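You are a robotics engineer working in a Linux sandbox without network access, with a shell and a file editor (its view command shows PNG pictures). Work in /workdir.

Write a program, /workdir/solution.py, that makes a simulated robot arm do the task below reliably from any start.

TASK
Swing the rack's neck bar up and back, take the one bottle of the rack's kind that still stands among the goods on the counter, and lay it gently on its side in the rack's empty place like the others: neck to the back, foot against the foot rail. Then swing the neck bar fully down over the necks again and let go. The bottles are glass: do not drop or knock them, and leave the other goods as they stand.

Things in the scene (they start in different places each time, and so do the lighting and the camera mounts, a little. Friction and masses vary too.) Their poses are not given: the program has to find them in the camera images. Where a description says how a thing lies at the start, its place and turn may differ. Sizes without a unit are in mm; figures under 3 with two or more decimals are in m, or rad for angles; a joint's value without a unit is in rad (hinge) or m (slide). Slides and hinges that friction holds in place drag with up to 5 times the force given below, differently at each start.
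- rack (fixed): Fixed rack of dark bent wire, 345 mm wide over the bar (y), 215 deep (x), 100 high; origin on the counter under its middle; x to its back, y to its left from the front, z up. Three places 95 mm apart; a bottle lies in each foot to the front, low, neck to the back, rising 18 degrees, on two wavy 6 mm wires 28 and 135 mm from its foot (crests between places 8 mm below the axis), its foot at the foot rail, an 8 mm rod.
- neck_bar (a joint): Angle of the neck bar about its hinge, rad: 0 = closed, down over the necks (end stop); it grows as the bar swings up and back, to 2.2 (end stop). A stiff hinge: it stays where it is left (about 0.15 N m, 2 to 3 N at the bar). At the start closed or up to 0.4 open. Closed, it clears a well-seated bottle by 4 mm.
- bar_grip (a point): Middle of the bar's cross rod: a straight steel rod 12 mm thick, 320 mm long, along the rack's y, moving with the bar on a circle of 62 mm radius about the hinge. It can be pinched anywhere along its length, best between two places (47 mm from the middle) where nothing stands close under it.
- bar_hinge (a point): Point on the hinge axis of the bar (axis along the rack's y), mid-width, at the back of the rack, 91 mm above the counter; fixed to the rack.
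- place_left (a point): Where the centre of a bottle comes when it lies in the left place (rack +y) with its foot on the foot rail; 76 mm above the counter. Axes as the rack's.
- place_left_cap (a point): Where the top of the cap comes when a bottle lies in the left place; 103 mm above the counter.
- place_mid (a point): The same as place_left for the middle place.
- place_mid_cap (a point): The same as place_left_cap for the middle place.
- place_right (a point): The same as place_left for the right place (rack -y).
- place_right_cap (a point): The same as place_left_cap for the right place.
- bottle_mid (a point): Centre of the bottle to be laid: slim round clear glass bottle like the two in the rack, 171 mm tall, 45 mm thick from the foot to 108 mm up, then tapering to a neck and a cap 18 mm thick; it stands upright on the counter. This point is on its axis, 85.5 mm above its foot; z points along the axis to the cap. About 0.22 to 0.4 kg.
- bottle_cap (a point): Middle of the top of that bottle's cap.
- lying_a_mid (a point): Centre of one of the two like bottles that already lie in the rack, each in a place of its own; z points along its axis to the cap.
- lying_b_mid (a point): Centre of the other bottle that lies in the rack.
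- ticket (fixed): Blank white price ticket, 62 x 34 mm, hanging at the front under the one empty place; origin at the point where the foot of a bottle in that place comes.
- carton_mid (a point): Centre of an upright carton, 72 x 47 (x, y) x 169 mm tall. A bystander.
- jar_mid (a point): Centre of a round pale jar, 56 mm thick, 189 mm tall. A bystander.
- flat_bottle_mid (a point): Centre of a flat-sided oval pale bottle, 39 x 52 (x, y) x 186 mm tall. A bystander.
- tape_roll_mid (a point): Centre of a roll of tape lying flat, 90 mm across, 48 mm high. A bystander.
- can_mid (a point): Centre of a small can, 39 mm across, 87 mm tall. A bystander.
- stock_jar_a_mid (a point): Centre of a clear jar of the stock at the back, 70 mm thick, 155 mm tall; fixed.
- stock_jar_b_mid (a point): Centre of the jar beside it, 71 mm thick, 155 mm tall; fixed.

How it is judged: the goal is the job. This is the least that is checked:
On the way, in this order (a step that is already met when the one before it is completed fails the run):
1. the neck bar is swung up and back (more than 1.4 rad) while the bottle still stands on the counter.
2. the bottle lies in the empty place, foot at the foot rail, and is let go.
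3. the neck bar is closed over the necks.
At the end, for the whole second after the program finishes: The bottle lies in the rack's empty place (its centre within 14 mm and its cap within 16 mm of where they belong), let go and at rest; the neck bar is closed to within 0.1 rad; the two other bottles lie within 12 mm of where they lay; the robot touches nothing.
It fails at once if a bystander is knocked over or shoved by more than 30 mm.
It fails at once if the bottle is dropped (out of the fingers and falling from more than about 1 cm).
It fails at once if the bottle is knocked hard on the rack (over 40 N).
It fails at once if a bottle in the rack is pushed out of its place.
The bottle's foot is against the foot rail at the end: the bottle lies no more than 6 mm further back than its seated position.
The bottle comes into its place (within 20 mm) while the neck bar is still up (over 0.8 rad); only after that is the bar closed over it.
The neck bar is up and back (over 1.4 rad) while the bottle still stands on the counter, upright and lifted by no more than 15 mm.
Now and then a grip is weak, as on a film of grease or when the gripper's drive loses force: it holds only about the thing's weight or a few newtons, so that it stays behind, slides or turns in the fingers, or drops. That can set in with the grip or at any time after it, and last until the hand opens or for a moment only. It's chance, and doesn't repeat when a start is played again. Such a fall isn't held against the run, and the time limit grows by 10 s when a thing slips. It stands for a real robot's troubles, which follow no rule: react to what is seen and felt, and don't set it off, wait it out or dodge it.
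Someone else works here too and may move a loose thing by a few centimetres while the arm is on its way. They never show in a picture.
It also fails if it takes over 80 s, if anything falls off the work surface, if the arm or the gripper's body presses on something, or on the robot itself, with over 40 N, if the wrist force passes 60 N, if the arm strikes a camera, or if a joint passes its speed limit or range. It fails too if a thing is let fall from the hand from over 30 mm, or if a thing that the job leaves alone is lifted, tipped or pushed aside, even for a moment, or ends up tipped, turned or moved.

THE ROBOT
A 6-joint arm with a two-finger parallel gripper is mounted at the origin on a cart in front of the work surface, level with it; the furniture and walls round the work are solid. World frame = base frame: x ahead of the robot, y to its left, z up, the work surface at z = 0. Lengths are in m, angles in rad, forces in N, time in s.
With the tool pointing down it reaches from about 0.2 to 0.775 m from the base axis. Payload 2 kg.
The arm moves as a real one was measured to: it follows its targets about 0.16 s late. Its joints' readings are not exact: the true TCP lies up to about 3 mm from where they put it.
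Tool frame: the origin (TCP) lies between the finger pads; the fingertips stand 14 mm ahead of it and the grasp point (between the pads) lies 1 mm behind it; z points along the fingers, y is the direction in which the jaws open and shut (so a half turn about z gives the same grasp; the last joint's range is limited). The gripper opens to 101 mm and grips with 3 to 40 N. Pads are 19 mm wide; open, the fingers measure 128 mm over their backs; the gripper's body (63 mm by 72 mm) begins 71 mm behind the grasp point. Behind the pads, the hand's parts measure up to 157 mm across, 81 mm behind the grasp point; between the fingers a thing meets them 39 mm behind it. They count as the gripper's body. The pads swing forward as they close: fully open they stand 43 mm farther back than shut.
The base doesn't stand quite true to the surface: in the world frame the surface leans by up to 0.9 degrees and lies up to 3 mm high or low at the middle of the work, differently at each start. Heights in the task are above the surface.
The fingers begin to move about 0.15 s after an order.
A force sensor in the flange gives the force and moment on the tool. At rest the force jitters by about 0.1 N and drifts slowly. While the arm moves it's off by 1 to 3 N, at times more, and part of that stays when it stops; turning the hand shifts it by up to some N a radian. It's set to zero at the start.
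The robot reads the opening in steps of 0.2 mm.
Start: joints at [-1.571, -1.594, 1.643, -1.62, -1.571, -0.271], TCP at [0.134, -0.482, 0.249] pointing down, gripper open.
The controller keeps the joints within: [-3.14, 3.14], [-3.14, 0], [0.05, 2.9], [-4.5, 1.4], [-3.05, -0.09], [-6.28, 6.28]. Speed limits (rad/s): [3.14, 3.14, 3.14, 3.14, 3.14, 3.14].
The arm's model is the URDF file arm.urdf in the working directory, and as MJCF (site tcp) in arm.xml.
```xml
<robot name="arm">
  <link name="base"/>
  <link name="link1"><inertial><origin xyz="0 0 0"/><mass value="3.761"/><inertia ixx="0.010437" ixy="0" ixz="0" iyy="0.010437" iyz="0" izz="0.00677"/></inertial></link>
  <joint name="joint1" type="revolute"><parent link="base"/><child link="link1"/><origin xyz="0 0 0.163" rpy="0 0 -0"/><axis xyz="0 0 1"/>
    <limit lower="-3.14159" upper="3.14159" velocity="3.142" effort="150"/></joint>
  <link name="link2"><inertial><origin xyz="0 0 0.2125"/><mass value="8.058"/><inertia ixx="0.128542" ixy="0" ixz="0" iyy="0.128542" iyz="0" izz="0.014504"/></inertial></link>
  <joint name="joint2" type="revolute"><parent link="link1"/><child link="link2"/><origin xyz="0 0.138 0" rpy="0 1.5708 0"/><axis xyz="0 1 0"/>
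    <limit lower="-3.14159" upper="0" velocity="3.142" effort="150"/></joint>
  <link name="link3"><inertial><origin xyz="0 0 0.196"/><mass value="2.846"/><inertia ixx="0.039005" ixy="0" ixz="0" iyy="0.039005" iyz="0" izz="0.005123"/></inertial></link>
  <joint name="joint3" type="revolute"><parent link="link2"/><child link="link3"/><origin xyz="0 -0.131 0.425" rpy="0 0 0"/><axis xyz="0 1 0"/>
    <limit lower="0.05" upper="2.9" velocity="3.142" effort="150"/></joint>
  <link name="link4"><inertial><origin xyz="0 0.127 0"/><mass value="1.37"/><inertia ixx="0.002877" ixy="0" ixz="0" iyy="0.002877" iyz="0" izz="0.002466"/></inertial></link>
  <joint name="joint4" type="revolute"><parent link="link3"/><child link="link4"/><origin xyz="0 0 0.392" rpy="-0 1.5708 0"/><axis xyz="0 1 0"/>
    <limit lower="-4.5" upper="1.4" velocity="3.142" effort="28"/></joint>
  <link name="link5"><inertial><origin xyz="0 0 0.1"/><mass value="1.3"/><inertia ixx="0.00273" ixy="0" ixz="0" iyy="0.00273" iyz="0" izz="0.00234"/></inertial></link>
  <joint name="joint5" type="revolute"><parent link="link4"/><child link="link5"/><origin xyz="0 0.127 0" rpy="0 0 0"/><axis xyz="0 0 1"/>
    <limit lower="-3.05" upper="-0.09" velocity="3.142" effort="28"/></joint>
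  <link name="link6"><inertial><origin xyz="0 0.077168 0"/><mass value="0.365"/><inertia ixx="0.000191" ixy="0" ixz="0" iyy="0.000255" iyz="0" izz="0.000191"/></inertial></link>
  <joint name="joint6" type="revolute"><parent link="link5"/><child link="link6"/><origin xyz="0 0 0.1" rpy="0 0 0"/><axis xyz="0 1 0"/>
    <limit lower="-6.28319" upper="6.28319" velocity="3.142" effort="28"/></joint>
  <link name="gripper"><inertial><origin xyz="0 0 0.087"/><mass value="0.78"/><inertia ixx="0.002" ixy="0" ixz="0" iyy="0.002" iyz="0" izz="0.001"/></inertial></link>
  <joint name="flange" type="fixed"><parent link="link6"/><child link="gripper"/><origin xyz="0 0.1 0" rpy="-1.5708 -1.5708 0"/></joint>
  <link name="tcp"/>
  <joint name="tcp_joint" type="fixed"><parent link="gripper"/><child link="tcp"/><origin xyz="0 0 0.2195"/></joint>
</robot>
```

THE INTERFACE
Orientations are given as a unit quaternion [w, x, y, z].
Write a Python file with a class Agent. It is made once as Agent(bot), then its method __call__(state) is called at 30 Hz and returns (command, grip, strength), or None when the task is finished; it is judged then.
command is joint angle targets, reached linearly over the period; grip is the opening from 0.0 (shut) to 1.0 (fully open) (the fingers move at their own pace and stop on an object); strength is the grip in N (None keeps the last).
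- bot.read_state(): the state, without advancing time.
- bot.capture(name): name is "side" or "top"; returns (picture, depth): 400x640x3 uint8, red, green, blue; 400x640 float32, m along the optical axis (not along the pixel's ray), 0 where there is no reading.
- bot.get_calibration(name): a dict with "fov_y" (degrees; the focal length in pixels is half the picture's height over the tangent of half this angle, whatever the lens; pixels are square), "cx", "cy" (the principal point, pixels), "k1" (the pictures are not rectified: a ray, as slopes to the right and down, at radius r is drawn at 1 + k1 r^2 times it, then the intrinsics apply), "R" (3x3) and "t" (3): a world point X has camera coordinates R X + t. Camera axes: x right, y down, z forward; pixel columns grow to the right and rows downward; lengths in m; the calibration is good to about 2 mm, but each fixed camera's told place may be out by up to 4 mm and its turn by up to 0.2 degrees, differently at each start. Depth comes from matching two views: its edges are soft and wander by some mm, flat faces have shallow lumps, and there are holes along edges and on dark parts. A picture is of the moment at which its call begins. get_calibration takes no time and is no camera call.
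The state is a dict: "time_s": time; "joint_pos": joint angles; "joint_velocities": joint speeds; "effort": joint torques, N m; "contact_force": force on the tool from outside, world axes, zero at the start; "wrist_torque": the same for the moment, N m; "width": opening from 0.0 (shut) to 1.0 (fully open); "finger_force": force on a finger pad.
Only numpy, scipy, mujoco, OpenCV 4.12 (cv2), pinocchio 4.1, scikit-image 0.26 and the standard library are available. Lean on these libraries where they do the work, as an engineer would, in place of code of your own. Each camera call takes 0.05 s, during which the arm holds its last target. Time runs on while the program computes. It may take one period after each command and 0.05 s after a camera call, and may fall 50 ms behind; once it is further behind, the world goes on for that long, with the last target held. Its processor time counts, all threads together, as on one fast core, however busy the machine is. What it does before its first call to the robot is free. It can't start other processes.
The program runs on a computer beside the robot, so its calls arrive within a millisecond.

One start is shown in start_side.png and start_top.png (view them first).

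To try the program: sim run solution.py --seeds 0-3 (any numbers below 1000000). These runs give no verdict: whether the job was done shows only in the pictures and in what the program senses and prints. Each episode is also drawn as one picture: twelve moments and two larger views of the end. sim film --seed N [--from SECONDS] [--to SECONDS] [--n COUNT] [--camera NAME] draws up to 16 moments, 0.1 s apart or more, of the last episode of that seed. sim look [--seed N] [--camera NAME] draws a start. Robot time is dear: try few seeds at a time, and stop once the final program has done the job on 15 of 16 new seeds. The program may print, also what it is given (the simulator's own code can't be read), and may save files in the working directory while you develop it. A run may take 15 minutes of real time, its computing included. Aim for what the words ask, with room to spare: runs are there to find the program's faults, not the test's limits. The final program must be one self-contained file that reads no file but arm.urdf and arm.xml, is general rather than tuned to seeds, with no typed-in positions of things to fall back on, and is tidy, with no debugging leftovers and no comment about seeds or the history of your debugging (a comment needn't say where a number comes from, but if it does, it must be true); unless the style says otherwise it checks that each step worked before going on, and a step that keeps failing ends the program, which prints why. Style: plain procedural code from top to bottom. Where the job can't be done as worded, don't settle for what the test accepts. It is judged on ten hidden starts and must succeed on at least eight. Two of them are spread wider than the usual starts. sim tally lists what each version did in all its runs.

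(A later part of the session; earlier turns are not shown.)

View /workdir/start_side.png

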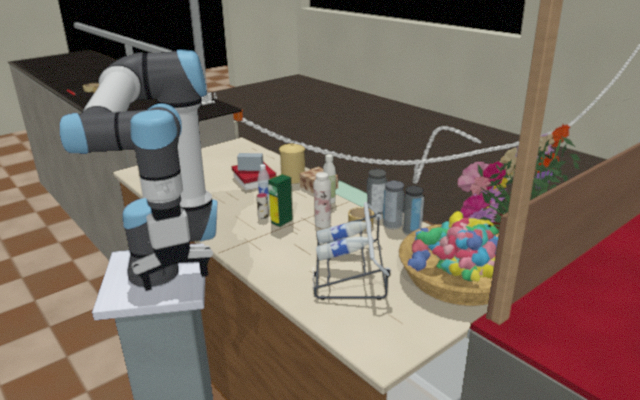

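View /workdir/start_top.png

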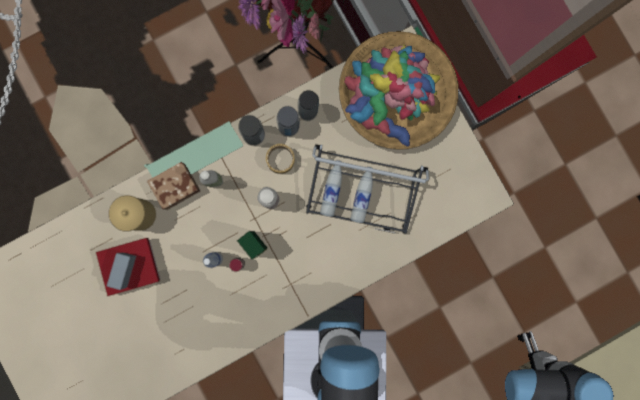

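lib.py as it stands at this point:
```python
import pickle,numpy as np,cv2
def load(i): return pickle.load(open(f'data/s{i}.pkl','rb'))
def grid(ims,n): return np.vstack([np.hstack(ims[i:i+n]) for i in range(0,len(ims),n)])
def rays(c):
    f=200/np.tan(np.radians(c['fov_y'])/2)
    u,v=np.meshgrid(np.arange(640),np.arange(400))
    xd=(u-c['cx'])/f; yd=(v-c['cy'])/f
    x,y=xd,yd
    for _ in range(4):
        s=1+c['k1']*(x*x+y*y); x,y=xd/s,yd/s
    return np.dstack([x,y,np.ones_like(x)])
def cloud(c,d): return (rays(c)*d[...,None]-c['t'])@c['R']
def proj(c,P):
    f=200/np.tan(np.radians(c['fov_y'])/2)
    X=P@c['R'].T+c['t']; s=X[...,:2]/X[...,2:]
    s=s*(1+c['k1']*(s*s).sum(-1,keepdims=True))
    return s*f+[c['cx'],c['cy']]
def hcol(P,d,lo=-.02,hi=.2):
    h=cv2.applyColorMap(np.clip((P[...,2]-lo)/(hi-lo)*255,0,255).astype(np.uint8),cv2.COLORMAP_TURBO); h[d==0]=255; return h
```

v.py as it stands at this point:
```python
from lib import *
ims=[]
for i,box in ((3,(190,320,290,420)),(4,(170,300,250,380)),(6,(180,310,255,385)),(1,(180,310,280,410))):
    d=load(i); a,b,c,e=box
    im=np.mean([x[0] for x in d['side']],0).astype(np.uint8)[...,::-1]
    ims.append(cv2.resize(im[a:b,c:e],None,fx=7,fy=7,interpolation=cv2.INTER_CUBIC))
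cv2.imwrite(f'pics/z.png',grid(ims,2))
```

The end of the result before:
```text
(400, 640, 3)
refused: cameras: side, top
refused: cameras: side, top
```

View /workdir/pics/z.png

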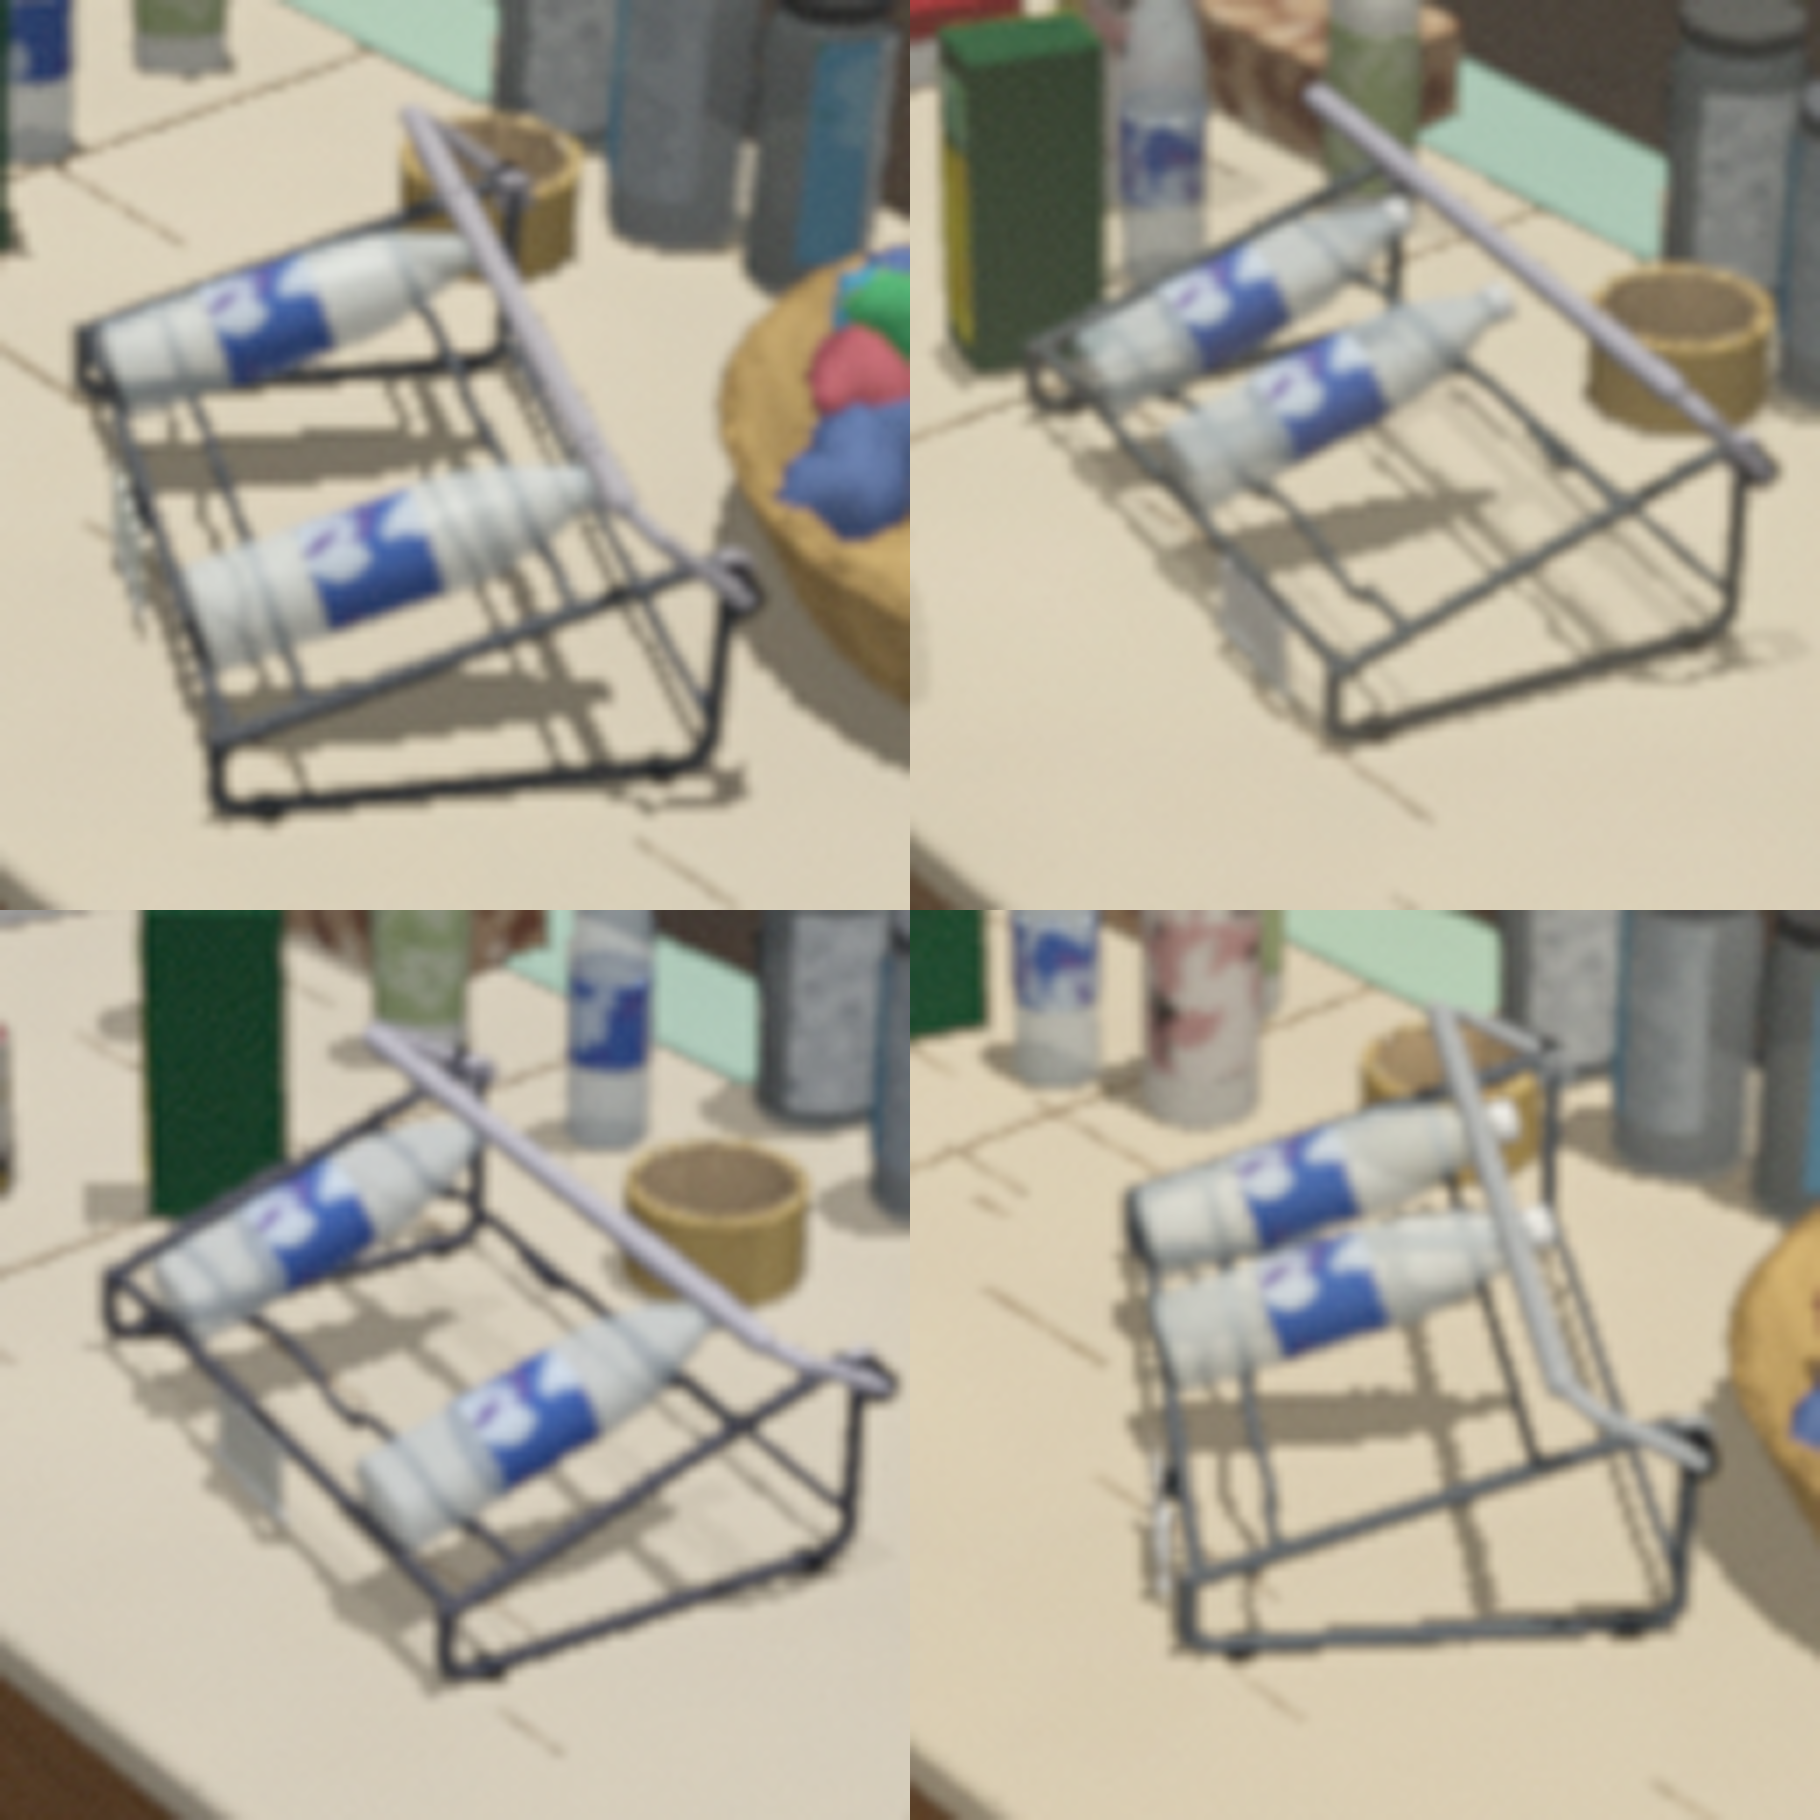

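```bash
cd /workdir; cat > kin.py <<'E'
import numpy as np, pinocchio as pin
M=pin.buildModelFromUrdf('/workdir/arm.urdf'); D=M.createData(); F=M.getFrameId('tcp')
def fk(q):
    pin.framesForwardKinematics(M,D,q); return D.oMf[F].homogeneous.copy()
def ik(T,q):
    q=q.copy()
    for i in range(200):
        J=pin.computeFrameJacobian(M,D,q,F,pin.LOCAL_WORLD_ALIGNED); C=fk(q)
        e=np.r_[T[:3,3]-C[:3,3],pin.log3(T[:3,:3]@C[:3,:3].T)]
        if np.linalg.norm(e)<1e-6: break
        d=np.linalg.solve(J.T@J+1e-5*np.eye(6),J.T@e); q+=d*min(1,.3/abs(d).max())
    return q
def pose(p,z,y):
    z=np.array(z,float);z/=np.linalg.norm(z);y=np.array(y,float);y-=z*(y@z);y/=np.linalg.norm(y)
    T=np.eye(4);T[:3,:3]=np.c_[np.cross(y,z),y,z];T[:3,3]=p;return T
if __name__=='__main__':
    q0=np.array([-1.571,-1.594,1.643,-1.62,-1.571,-0.271]);print(fk(q0).round(3))
    q=np.array([-.3,-1.7,1.5,-1.4,-1.57,-.3]);print(fk(q).round(3))
    q=np.array([-.3,-1.9,1.4,-2.6,-1.57,-.0]);print(fk(q).round(3))
    q=ik(pose([.5,.1,.9],[1,0,0],fk(q)[:3,1].round()),q);print(q,fk(q).round(3))
E
python3 kin.py
```

```text
[[ 0.268 -0.964 -0.     0.134]
 [-0.964 -0.268 -0.    -0.482]
 [ 0.     0.    -1.     0.249]
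 [ 0.     0.     0.     1.   ]]
[[ 1.    -0.     0.028  0.459]
 [ 0.    -1.    -0.008 -0.001]
 [ 0.028  0.008 -1.     0.346]
 [ 0.     0.     0.     1.   ]]
[[ 0.04  -0.295  0.955  0.546]
 [-0.012 -0.956 -0.295 -0.028]
 [ 0.999 -0.    -0.042  0.84 ]
 [ 0.     0.     0.     1.   ]]
[-2.00852888e-01 -1.93836314e+00  1.27821177e+00 -2.48144863e+00
 -1.36993977e+00  3.67322602e-06] [[-0.  -0.   1.   0.5]
 [-0.  -1.  -0.   0.1]
 [ 1.  -0.   0.   0.9]
 [ 0.   0.   0.   1. ]]
```

```bash
cd /workdir; cat > cal.py <<'E'
import numpy as np, pickle, sys
sys.path.insert(0,'/workdir')
import pinocchio as pin
exec(open('/workdir/kin.py').read().split("if __name__")[0])
class Agent:
    def __init__(s, bot):
        s.bot=bot; s.g=s.run(); s.log=[]
    def __call__(s, st):
        s.log.append(st); return next(s.g,None)
    def mv(s,q,T,g):
        a=s.q.copy(); n=int(T*30)
        for i in range(1,n+1):
            u=i/n;u=u*u*(3-2*u); s.q=a+(q-a)*u; s.cmd.append((s.bot.read_state()['time_s'],s.q,g)); yield s.q,g,20
        for i in range(15): s.cmd.append((s.bot.read_state()['time_s'],s.q,g)); yield s.q,g,20
    def snap(s):
        s.out.append(dict(st=s.bot.read_state(),top=s.bot.capture('top'),side=s.bot.capture('side')))
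    def run(s):
        s.q=s.bot.read_state()['joint_pos'].copy(); s.out=[]; s.cmd=[]
        s.snap()
        q=s.q.copy(); q[1]-=.2;q[2]-=.4
        yield from s.mv(q,1,1)
        q=ik(pose([.45,.15,1.0],[1,0,0],[0,-1,0]),np.array([-.3,-1.9,1.4,-2.6,-1.57,-.0]))
        yield from s.mv(q,2.5,1)
        for g in (1,.7,.445,.12,0):
            yield from s.mv(q,.6,g); s.snap()
        q=q.copy();q[5]+=np.pi/2
        for g in (0,.445,1):
            yield from s.mv(q,1.2,g); s.snap()
        q=ik(pose([.45,0,.3],[0,0,-1],[1,0,0]),np.array([-.3,-1.7,1.5,-1.4,-1.57,-.3]))
        yield from s.mv(q,2.5,0); s.snap()
        q=ik(pose([.45,0,.25],[1,1,-1],[1,-1,0]),q)
        yield from s.mv(q,2,0); s.snap()
        pickle.dump((s.out,s.log,s.cmd,{n:s.bot.get_calibration(n) for n in('top','side')}),open('/workdir/data/cal.pkl','wb'))
E
sim run cal.py --seeds 3; cat > v.py <<'E'
from lib import *
from kin import *
out,log,cmd,C=pickle.load(open('data/cal.pkl','rb'))
ims=[]
for o in out[1:9]:
    T=fk(o['st']['joint_pos']); print(o['st']['width'],o['st']['finger_force'],T[:3,3],o['st']['contact_force'],o['st']['wrist_torque'])
    a,b=np.meshgrid(np.arange(-100,100,1/3),np.arange(40,-260,-1/3))
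    lat=np.array([0,-1,0.])
    P=T[:3,3]+a[...,None]*1e-3*lat+b[...,None]*1e-3*T[:3,2]
    uv=proj(C['top'],P).astype(np.float32)
    im=cv2.remap(o['top'][0][...,::-1],uv[...,0],uv[...,1],cv2.INTER_CUBIC)
    im=(255*(im/255)**.6).astype(np.uint8)
    for k in range(0,900,60): im[k,::4]=(0,0,255)
    for k in range(0,600,60): im[::4,k]=(0,0,255)
    im[120,:]=(0,255,0); im[:,300]=(0,255,0)
    ims.append(im)
cv2.imwrite('pics/z.png',grid(ims,4))
cv2.imwrite('pics/z2.png',grid([out[i][n][0][...,::-1] for i in (1,9,10) for n in ('top','side')],2))
E
python3 v.py
```

View /workdir/pics/z.png

View /workdir/pics/z2.png

```text
seed 3: ran (23.07 s, 0.07 s of it while the program computed)
  peaks (forces smoothed over 0.04 s; joint_speed as a share of its limit): {'wrist_N': 1.62, 'joint_speed': 0.65}
seed 3 drawn, picture: /workdir/pics/film_9_3.png
1 run
1.000327380952381 0.0 [0.45002062 0.14999468 0.99998421] [-1.74174113 -0.25324611 -1.4192746 ] [-1.75886688e-02  1.74413703e+00  1.29686243e-03]
0.7007738095238096 0.0 [0.4500071  0.14998545 0.99999371] [-1.54364968 -0.30469711 -1.34471289] [-1.79502573e-02  1.76388964e+00 -6.40875179e-04]
0.44479166666666664 0.0 [0.45003142 0.15000154 0.99997972] [-1.46224389 -0.17212522 -1.38813176] [-8.55645016e-03  1.77143502e+00  5.57076032e-04]
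0.11982142857142858 0.0 [0.44998389 0.14999987 1.00000745] [-1.66044071  0.02380397 -1.06919873] [-0.01477605  1.7804367  -0.00474652]
-0.0 0.0 [0.44997709 0.14999703 1.00001399] [-1.55164607 -0.07871981 -0.89212966] [-2.11861003e-02  1.79058019e+00  6.24942854e-04]
0.0 0.0 [0.45000445 0.14999362 0.99999931] [-1.14263754 -0.64337484  0.62655491] [-0.03685506  1.77159037 -0.00619713]
0.44479166666666664 0.0 [0.44999466 0.15000754 1.00000965] [-1.21628678 -0.58498113  0.77707422] [-0.02110321  1.7763405  -0.01304056]
1.000327380952381 0.0 [0.45000927 0.14998296 0.99998801] [-1.53532784 -0.55040531  0.57784045] [-0.03503502  1.72932337 -0.00513827]
```

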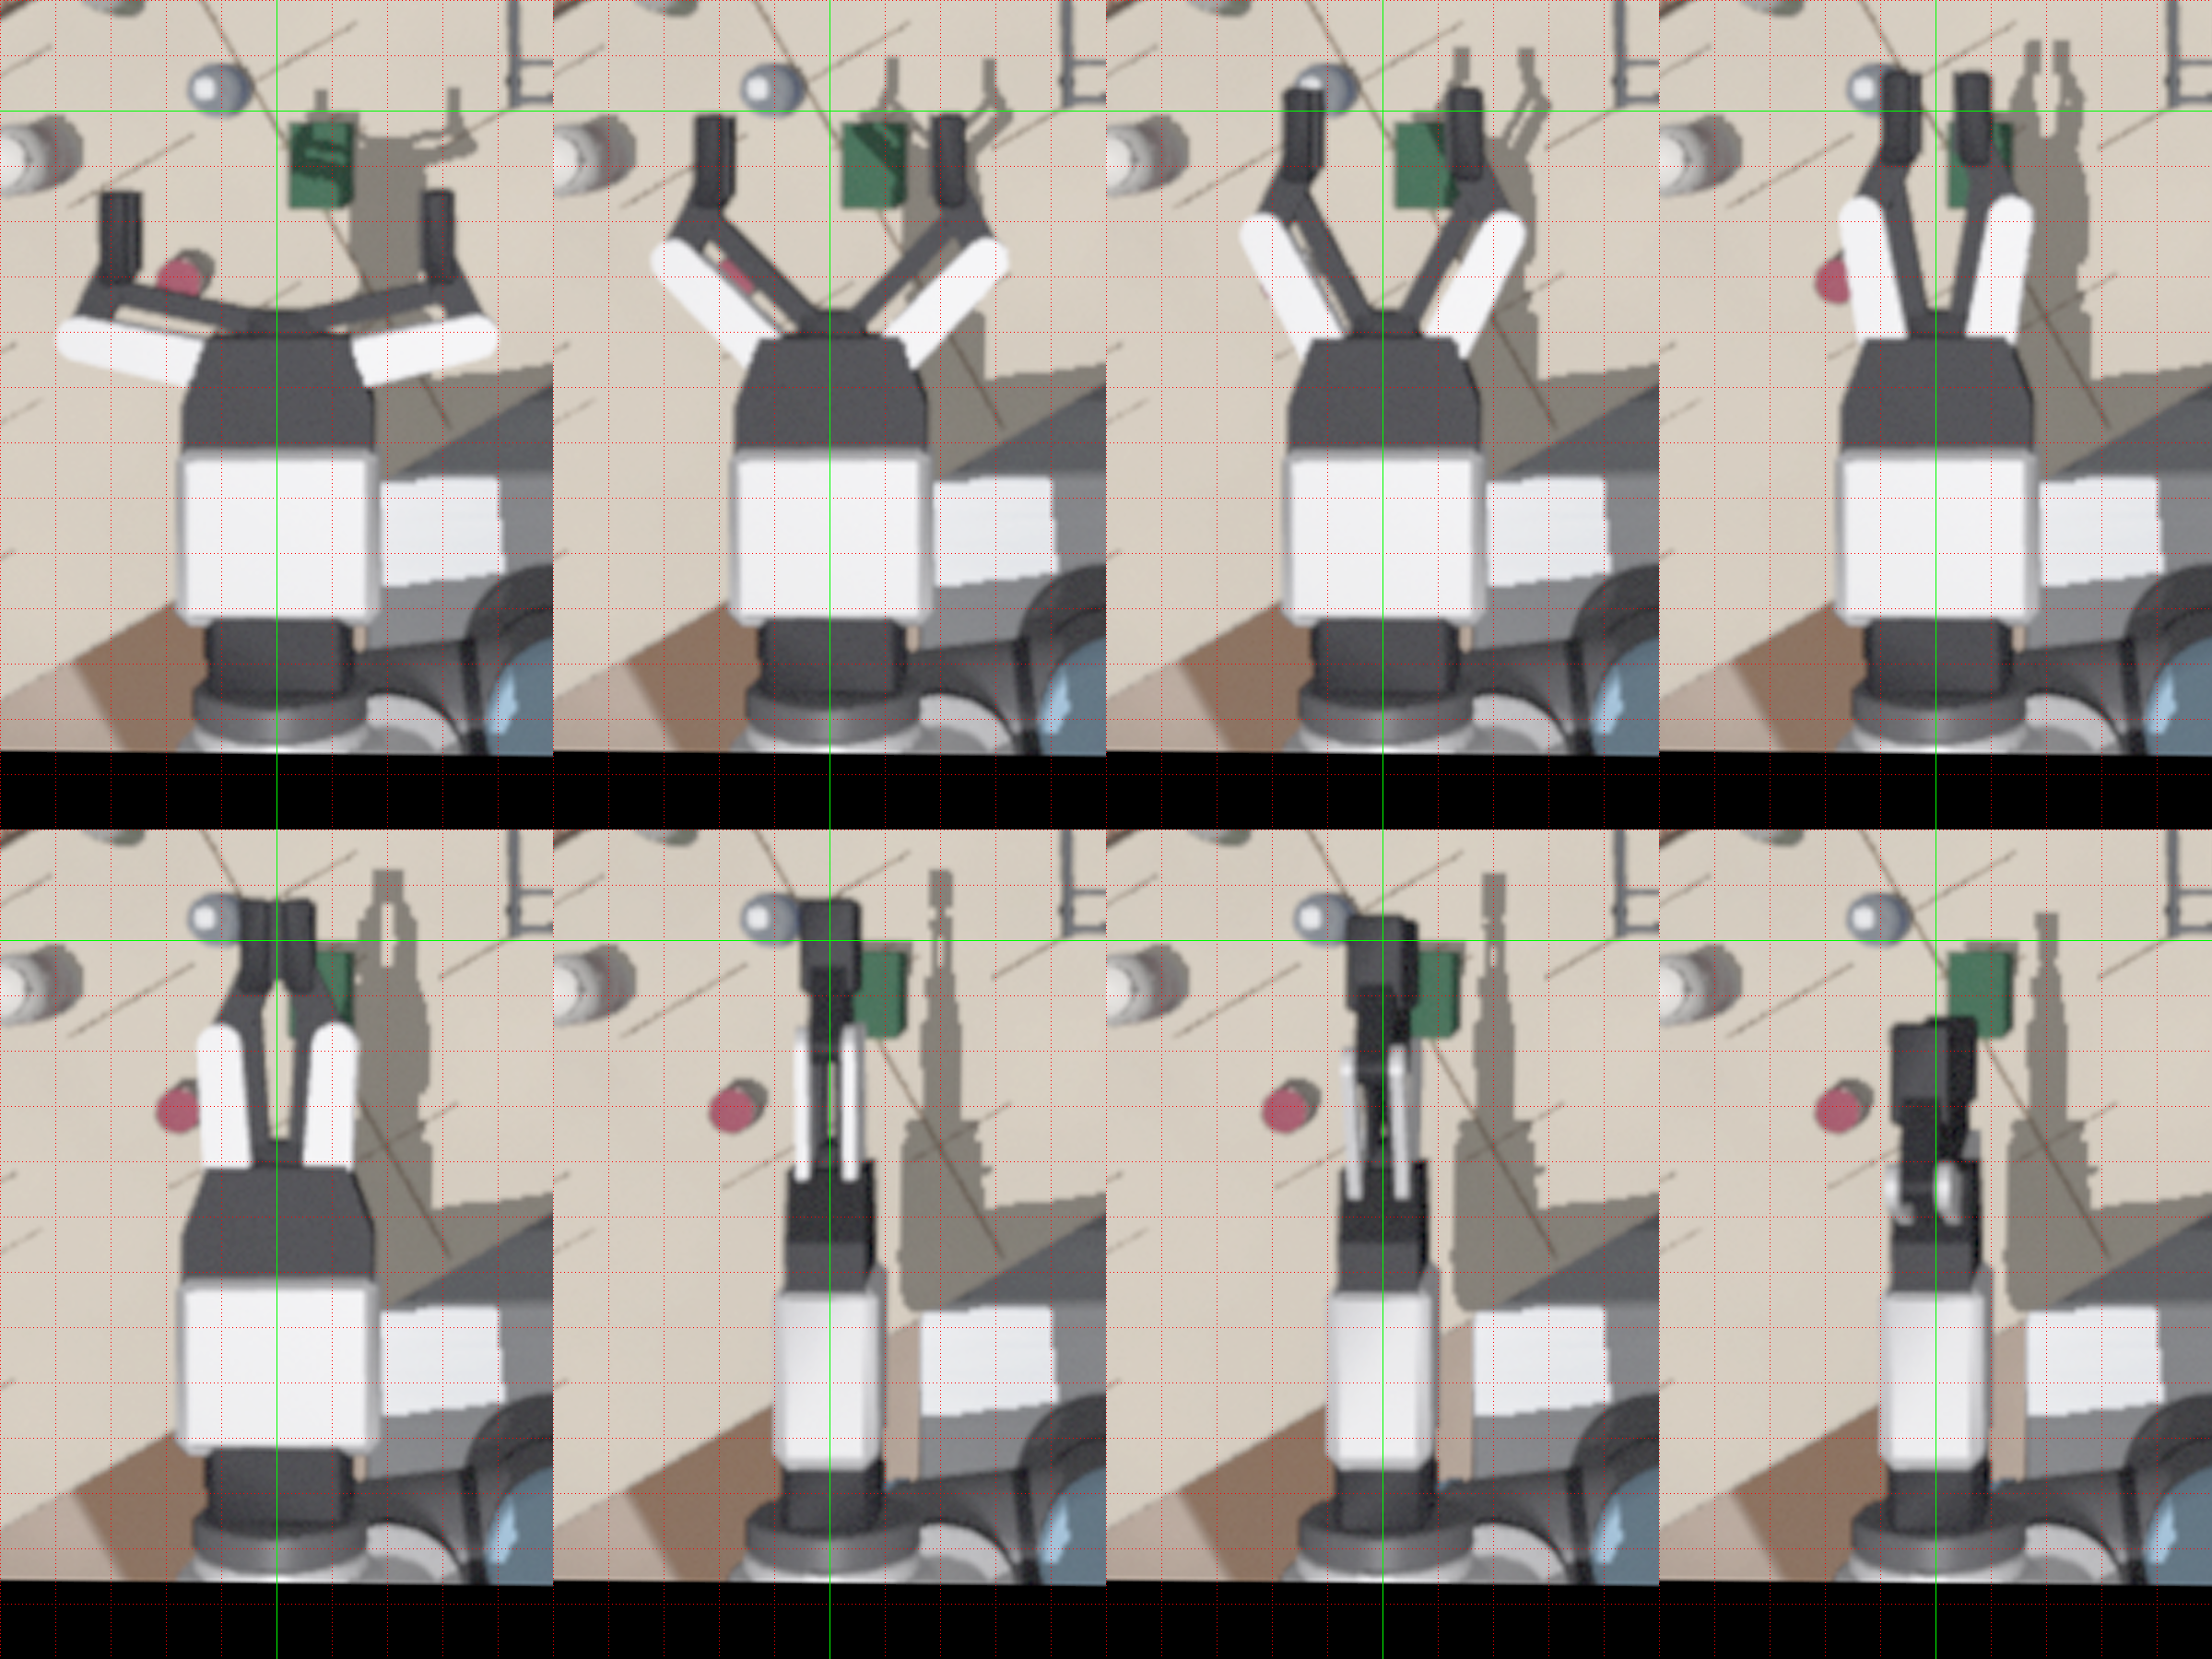

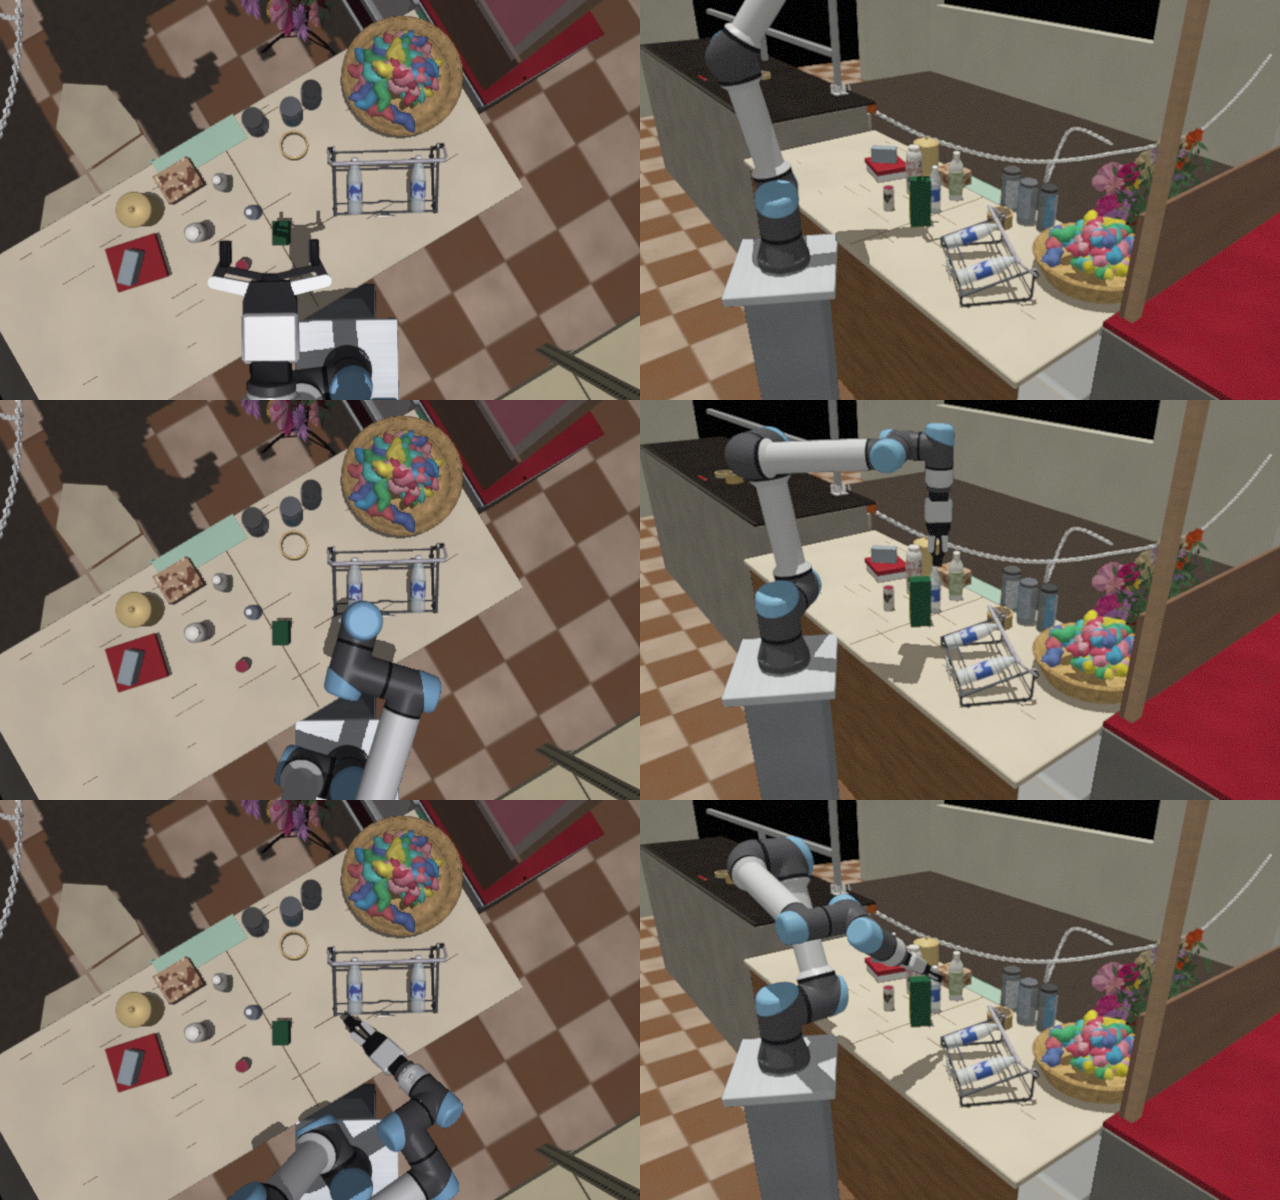

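```bash
cd /workdir; cat > geo.py <<'E'
from lib import *
from scipy.optimize import minimize
from scipy.ndimage import map_coordinates
from scipy.spatial.transform import Rotation as Ro
np.set_printoptions(suppress=True,precision=1,linewidth=150)
def plane(c,de):
    P=cloud(c,de)[de>0]
    P=P[(abs(P[:,2])<.04)&(P[:,0]>.15)&(P[:,0]<.8)&(abs(P[:,1]-.1)<.5)]
    m=np.ones(len(P),bool); A=np.c_[P[:,:2],np.ones(len(P))]
    for th in (.02,.012,.008,.008):
      w=np.linalg.lstsq(A[m],P[m,2],rcond=None)[0]; r=P[:,2]-A@w; m=abs(r)<th
    return w
def dark(im):
    g=im.astype(np.float32).mean(2)
    cl=cv2.morphologyEx(g,cv2.MORPH_CLOSE,cv2.getStructuringElement(cv2.MORPH_ELLIPSE,(7,7)))
    return np.clip((cl-g)/(cl+10),0,1)
G0=dict(W=148,xf=-103,zf=42,xb=100,zt=88,zb=6,xr=-103,zr=40,xt=98,ztie=12,xp=-103,xq=100)
def seg(a,b,n): return np.linspace(a,b,n)
def wires(g):
    g=dict(zip(G0,g)); W=g['W']; L=[]
    for y in (-W,W):
        L+=[seg([-85,y,g['zb']],[80,y,g['zb']],20),seg([-90,y,g['zf']+(g['zt']-g['zf'])*.05],[70,y,g['zf']+(g['zt']-g['zf'])*.85],25),seg([g['xp'],y,14],[g['xp'],y,32],5),seg([g['xq'],y,25],[g['xq'],y,75],10)]
    L+=[seg([g['xr'],-140,g['zr']],[g['xr'],140,g['zr']],50),seg([g['xt'],-135,g['ztie']],[g['xt'],135,g['ztie']],40)]
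    return np.vstack(L)*1e-3
def frame(p,w):
    n=np.array([-w[0],-w[1],1]);n/=np.linalg.norm(n);x=np.array([np.cos(p[3]*.006),np.sin(p[3]*.006),0]);x-=n*(x@n);x/=np.linalg.norm(x)
    return np.c_[x,np.cross(n,x),n],p[:3]*1e-3
def score(S,p,g,s,names=('top','side')):
    R,t=frame(p,S['w']);P=wires(g)@R.T+t;v=0
    for n in names:
        uv=proj(S[n+'_cal'],P)
        if n=='side': uv=uv+[p[4]/3,0]
        v+=map_coordinates(S[n+'dk'][s],uv.T[::-1],order=1).mean()
    return -v
SS=[]
g=np.array(list(G0.values()),float)
for i in range(8):
    S=load(i);S['w']=plane(S['top_cal'],S['top'][0][1])
    for n in('top','side'):
        S[n+'im']=np.mean([x[0] for x in S[n]],0); dk=dark(S[n+'im']); S[n+'dk']={s:cv2.GaussianBlur(dk,(0,0),s) for s in(2,.8)}
    im=S['topim'];P=cloud(S['top_cal'],S['top'][0][1])
    b=((im[...,2]>1.4*im[...,0]+10)&(im[...,2]>1.25*im[...,1])&(abs(P[...,2]-.085)<.04)&(P[...,0]<.66)&(P[...,0]>.2)&(P[...,1]<.25)).astype(np.uint8)
    b=cv2.morphologyEx(b,cv2.MORPH_CLOSE,np.ones((5,5)));n,l,st,ce=cv2.connectedComponentsWithStats(b);k=np.argsort(-st[1:,4])[:2]+1
    A,B=sorted([np.median(P[l==j],0) for j in k],key=lambda a:a[1]);d=B-A;yaw=np.arctan2(-d[0],d[1]);best=[]
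    for off in ([0] if np.linalg.norm(d)>.14 else [-47.5,47.5]):
        c=(A+B)[:2]*500+28*np.array([np.cos(yaw),np.sin(yaw)])+off*np.array([-np.sin(yaw),np.cos(yaw)])
        p=np.r_[c,0,yaw/.006,0]
        r=minimize(lambda p:score(S,p,g,2),p,method='Nelder-Mead',options=dict(initial_simplex=p+np.vstack([np.zeros(5),4*np.eye(5)]),xatol=.1,fatol=1e-4));best.append((r.fun,r.x))
    S['p']=min(best,key=lambda a:a[0])[1];SS.append(S);print(i,[b[0] for b in best],S['p'])
def nm(f,p,s): return minimize(f,p,method='Nelder-Mead',options=dict(initial_simplex=p+np.vstack([np.zeros(len(p)),s*np.eye(len(p))]),xatol=.05,fatol=1e-5,maxfev=1500)).x
for s in (2,2,.8,.8,.8):
    g=nm(lambda g:sum(score(S,S['p'],g,s) for S in SS),g,3)
    for S in SS:S['p']=nm(lambda p:score(S,p,g,s),S['p'],2)
    print(dict(zip(G0,g.round(1).tolist())))
ims=[]
for S in SS:
    print(S['p'],score(S,S['p'],g,.8), (S['w']@[S['p'][0]*1e-3,S['p'][1]*1e-3,1]*1e3).round(1))
pickle.dump((g,[(S['p'],frame(S['p'],S['w'])) for S in SS]),open('data/geo.pkl','wb'))
for S in (SS[0],SS[3],SS[4]):
  for n in('top','side'):
    R,t=frame(S['p'],S['w']);uv=proj(S[n+'_cal'],wires(g)@R.T+t)+([S['p'][4]/3,0] if n=='side' else 0)
    c=uv.mean(0).astype(int)-[75,60];im=cv2.resize(S[n+'im'][c[1]:c[1]+120,c[0]:c[0]+150,::-1].astype(np.uint8),None,fx=5,fy=5,interpolation=2)
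    for a in ((uv-c+.5)*5).astype(int):cv2.circle(im,tuple(a.tolist()),1,(0,0,255),-1)
    ims.append(im)
cv2.imwrite('pics/z.png',grid(ims,2))
E
time python3 geo.py
```

View /workdir/pics/z.png

```text
0 [np.float64(-0.31758520007133484), np.float64(-0.36054885387420654)] [481.6 -24.6  -3.4 -70.2  -8.9]
1 [np.float64(-0.36982202529907227), np.float64(-0.28012096881866455)] [593.3 -44.2 -15.8 -14.    8.9]
2 [np.float64(-0.32711362838745117)] [525.2 -28.4  -3.7 -21.   -4.3]
3 [np.float64(-0.40614771842956543)] [ 582.6 -122.   -10.3    4.5    3.4]
4 [np.float64(-0.3797313868999481), np.float64(-0.26195618510246277)] [533.5  67.7   0.1  56.9   5.3]
5 [np.float64(-0.3508390784263611), np.float64(-0.40545618534088135)] [529.6 -68.4  -6.8  17.6  -0.2]
6 [np.float64(-0.3682621121406555)] [520.9 -17.4   2.7  62.5   7.5]
7 [np.float64(-0.3808751106262207)] [539.6 -28.7  -8.8 -23.5  -5.5]
{'W': 152.5, 'xf': -103.4, 'zf': 39.7, 'xb': 98.2, 'zt': 102.0, 'zb': 5.7, 'xr': -98.8, 'zr': 34.5, 'xt': 95.0, 'ztie': 14.3, 'xp': -97.3, 'xq': 91.6}
{'W': 153.8, 'xf': -105.0, 'zf': 38.3, 'xb': 98.2, 'zt': 104.2, 'zb': 6.6, 'xr': -98.4, 'zr': 34.7, 'xt': 94.8, 'ztie': 14.7, 'xp': -96.9, 'xq': 91.0}
{'W': 154.4, 'xf': -105.1, 'zf': 39.0, 'xb': 97.7, 'zt': 104.8, 'zb': 7.0, 'xr': -98.2, 'zr': 35.7, 'xt': 94.6, 'ztie': 16.5, 'xp': -100.4, 'xq': 92.1}
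{'W': 154.4, 'xf': -105.6, 'zf': 39.3, 'xb': 99.0, 'zt': 104.6, 'zb': 6.9, 'xr': -98.2, 'zr': 36.4, 'xt': 94.4, 'ztie': 17.5, 'xp': -100.4, 'xq': 92.1}
{'W': 154.4, 'xf': -105.2, 'zf': 39.3, 'xb': 99.5, 'zt': 104.6, 'zb': 6.9, 'xr': -98.3, 'zr': 37.5, 'xt': 94.2, 'ztie': 18.3, 'xp': -100.4, 'xq': 92.2}
[481.5 -24.8  -1.8 -68.3  -4.3] -0.61881006 7.0
[592.3 -51.4  -9.9 -14.7   9. ] -0.5717546 -3.4
[524.1 -33.4  -0.8 -23.1  -2.5] -0.57330596 4.0
[ 582.  -127.    -7.6    4.     2.5] -0.6908869 3.1
[534.7  66.7  -1.   52.5   4.6] -0.64681053 -2.0
[528.6 -74.9  -5.   15.9  -0.1] -0.6701028 -12.8
[522.7 -21.8   2.8  58.5   5.3] -0.6304122 0.9
[538.3 -33.6  -5.3 -23.8  -5.7] -0.6656929 1.0

real	0m6.813s
user	0m6.900s
sys	0m0.309s
```

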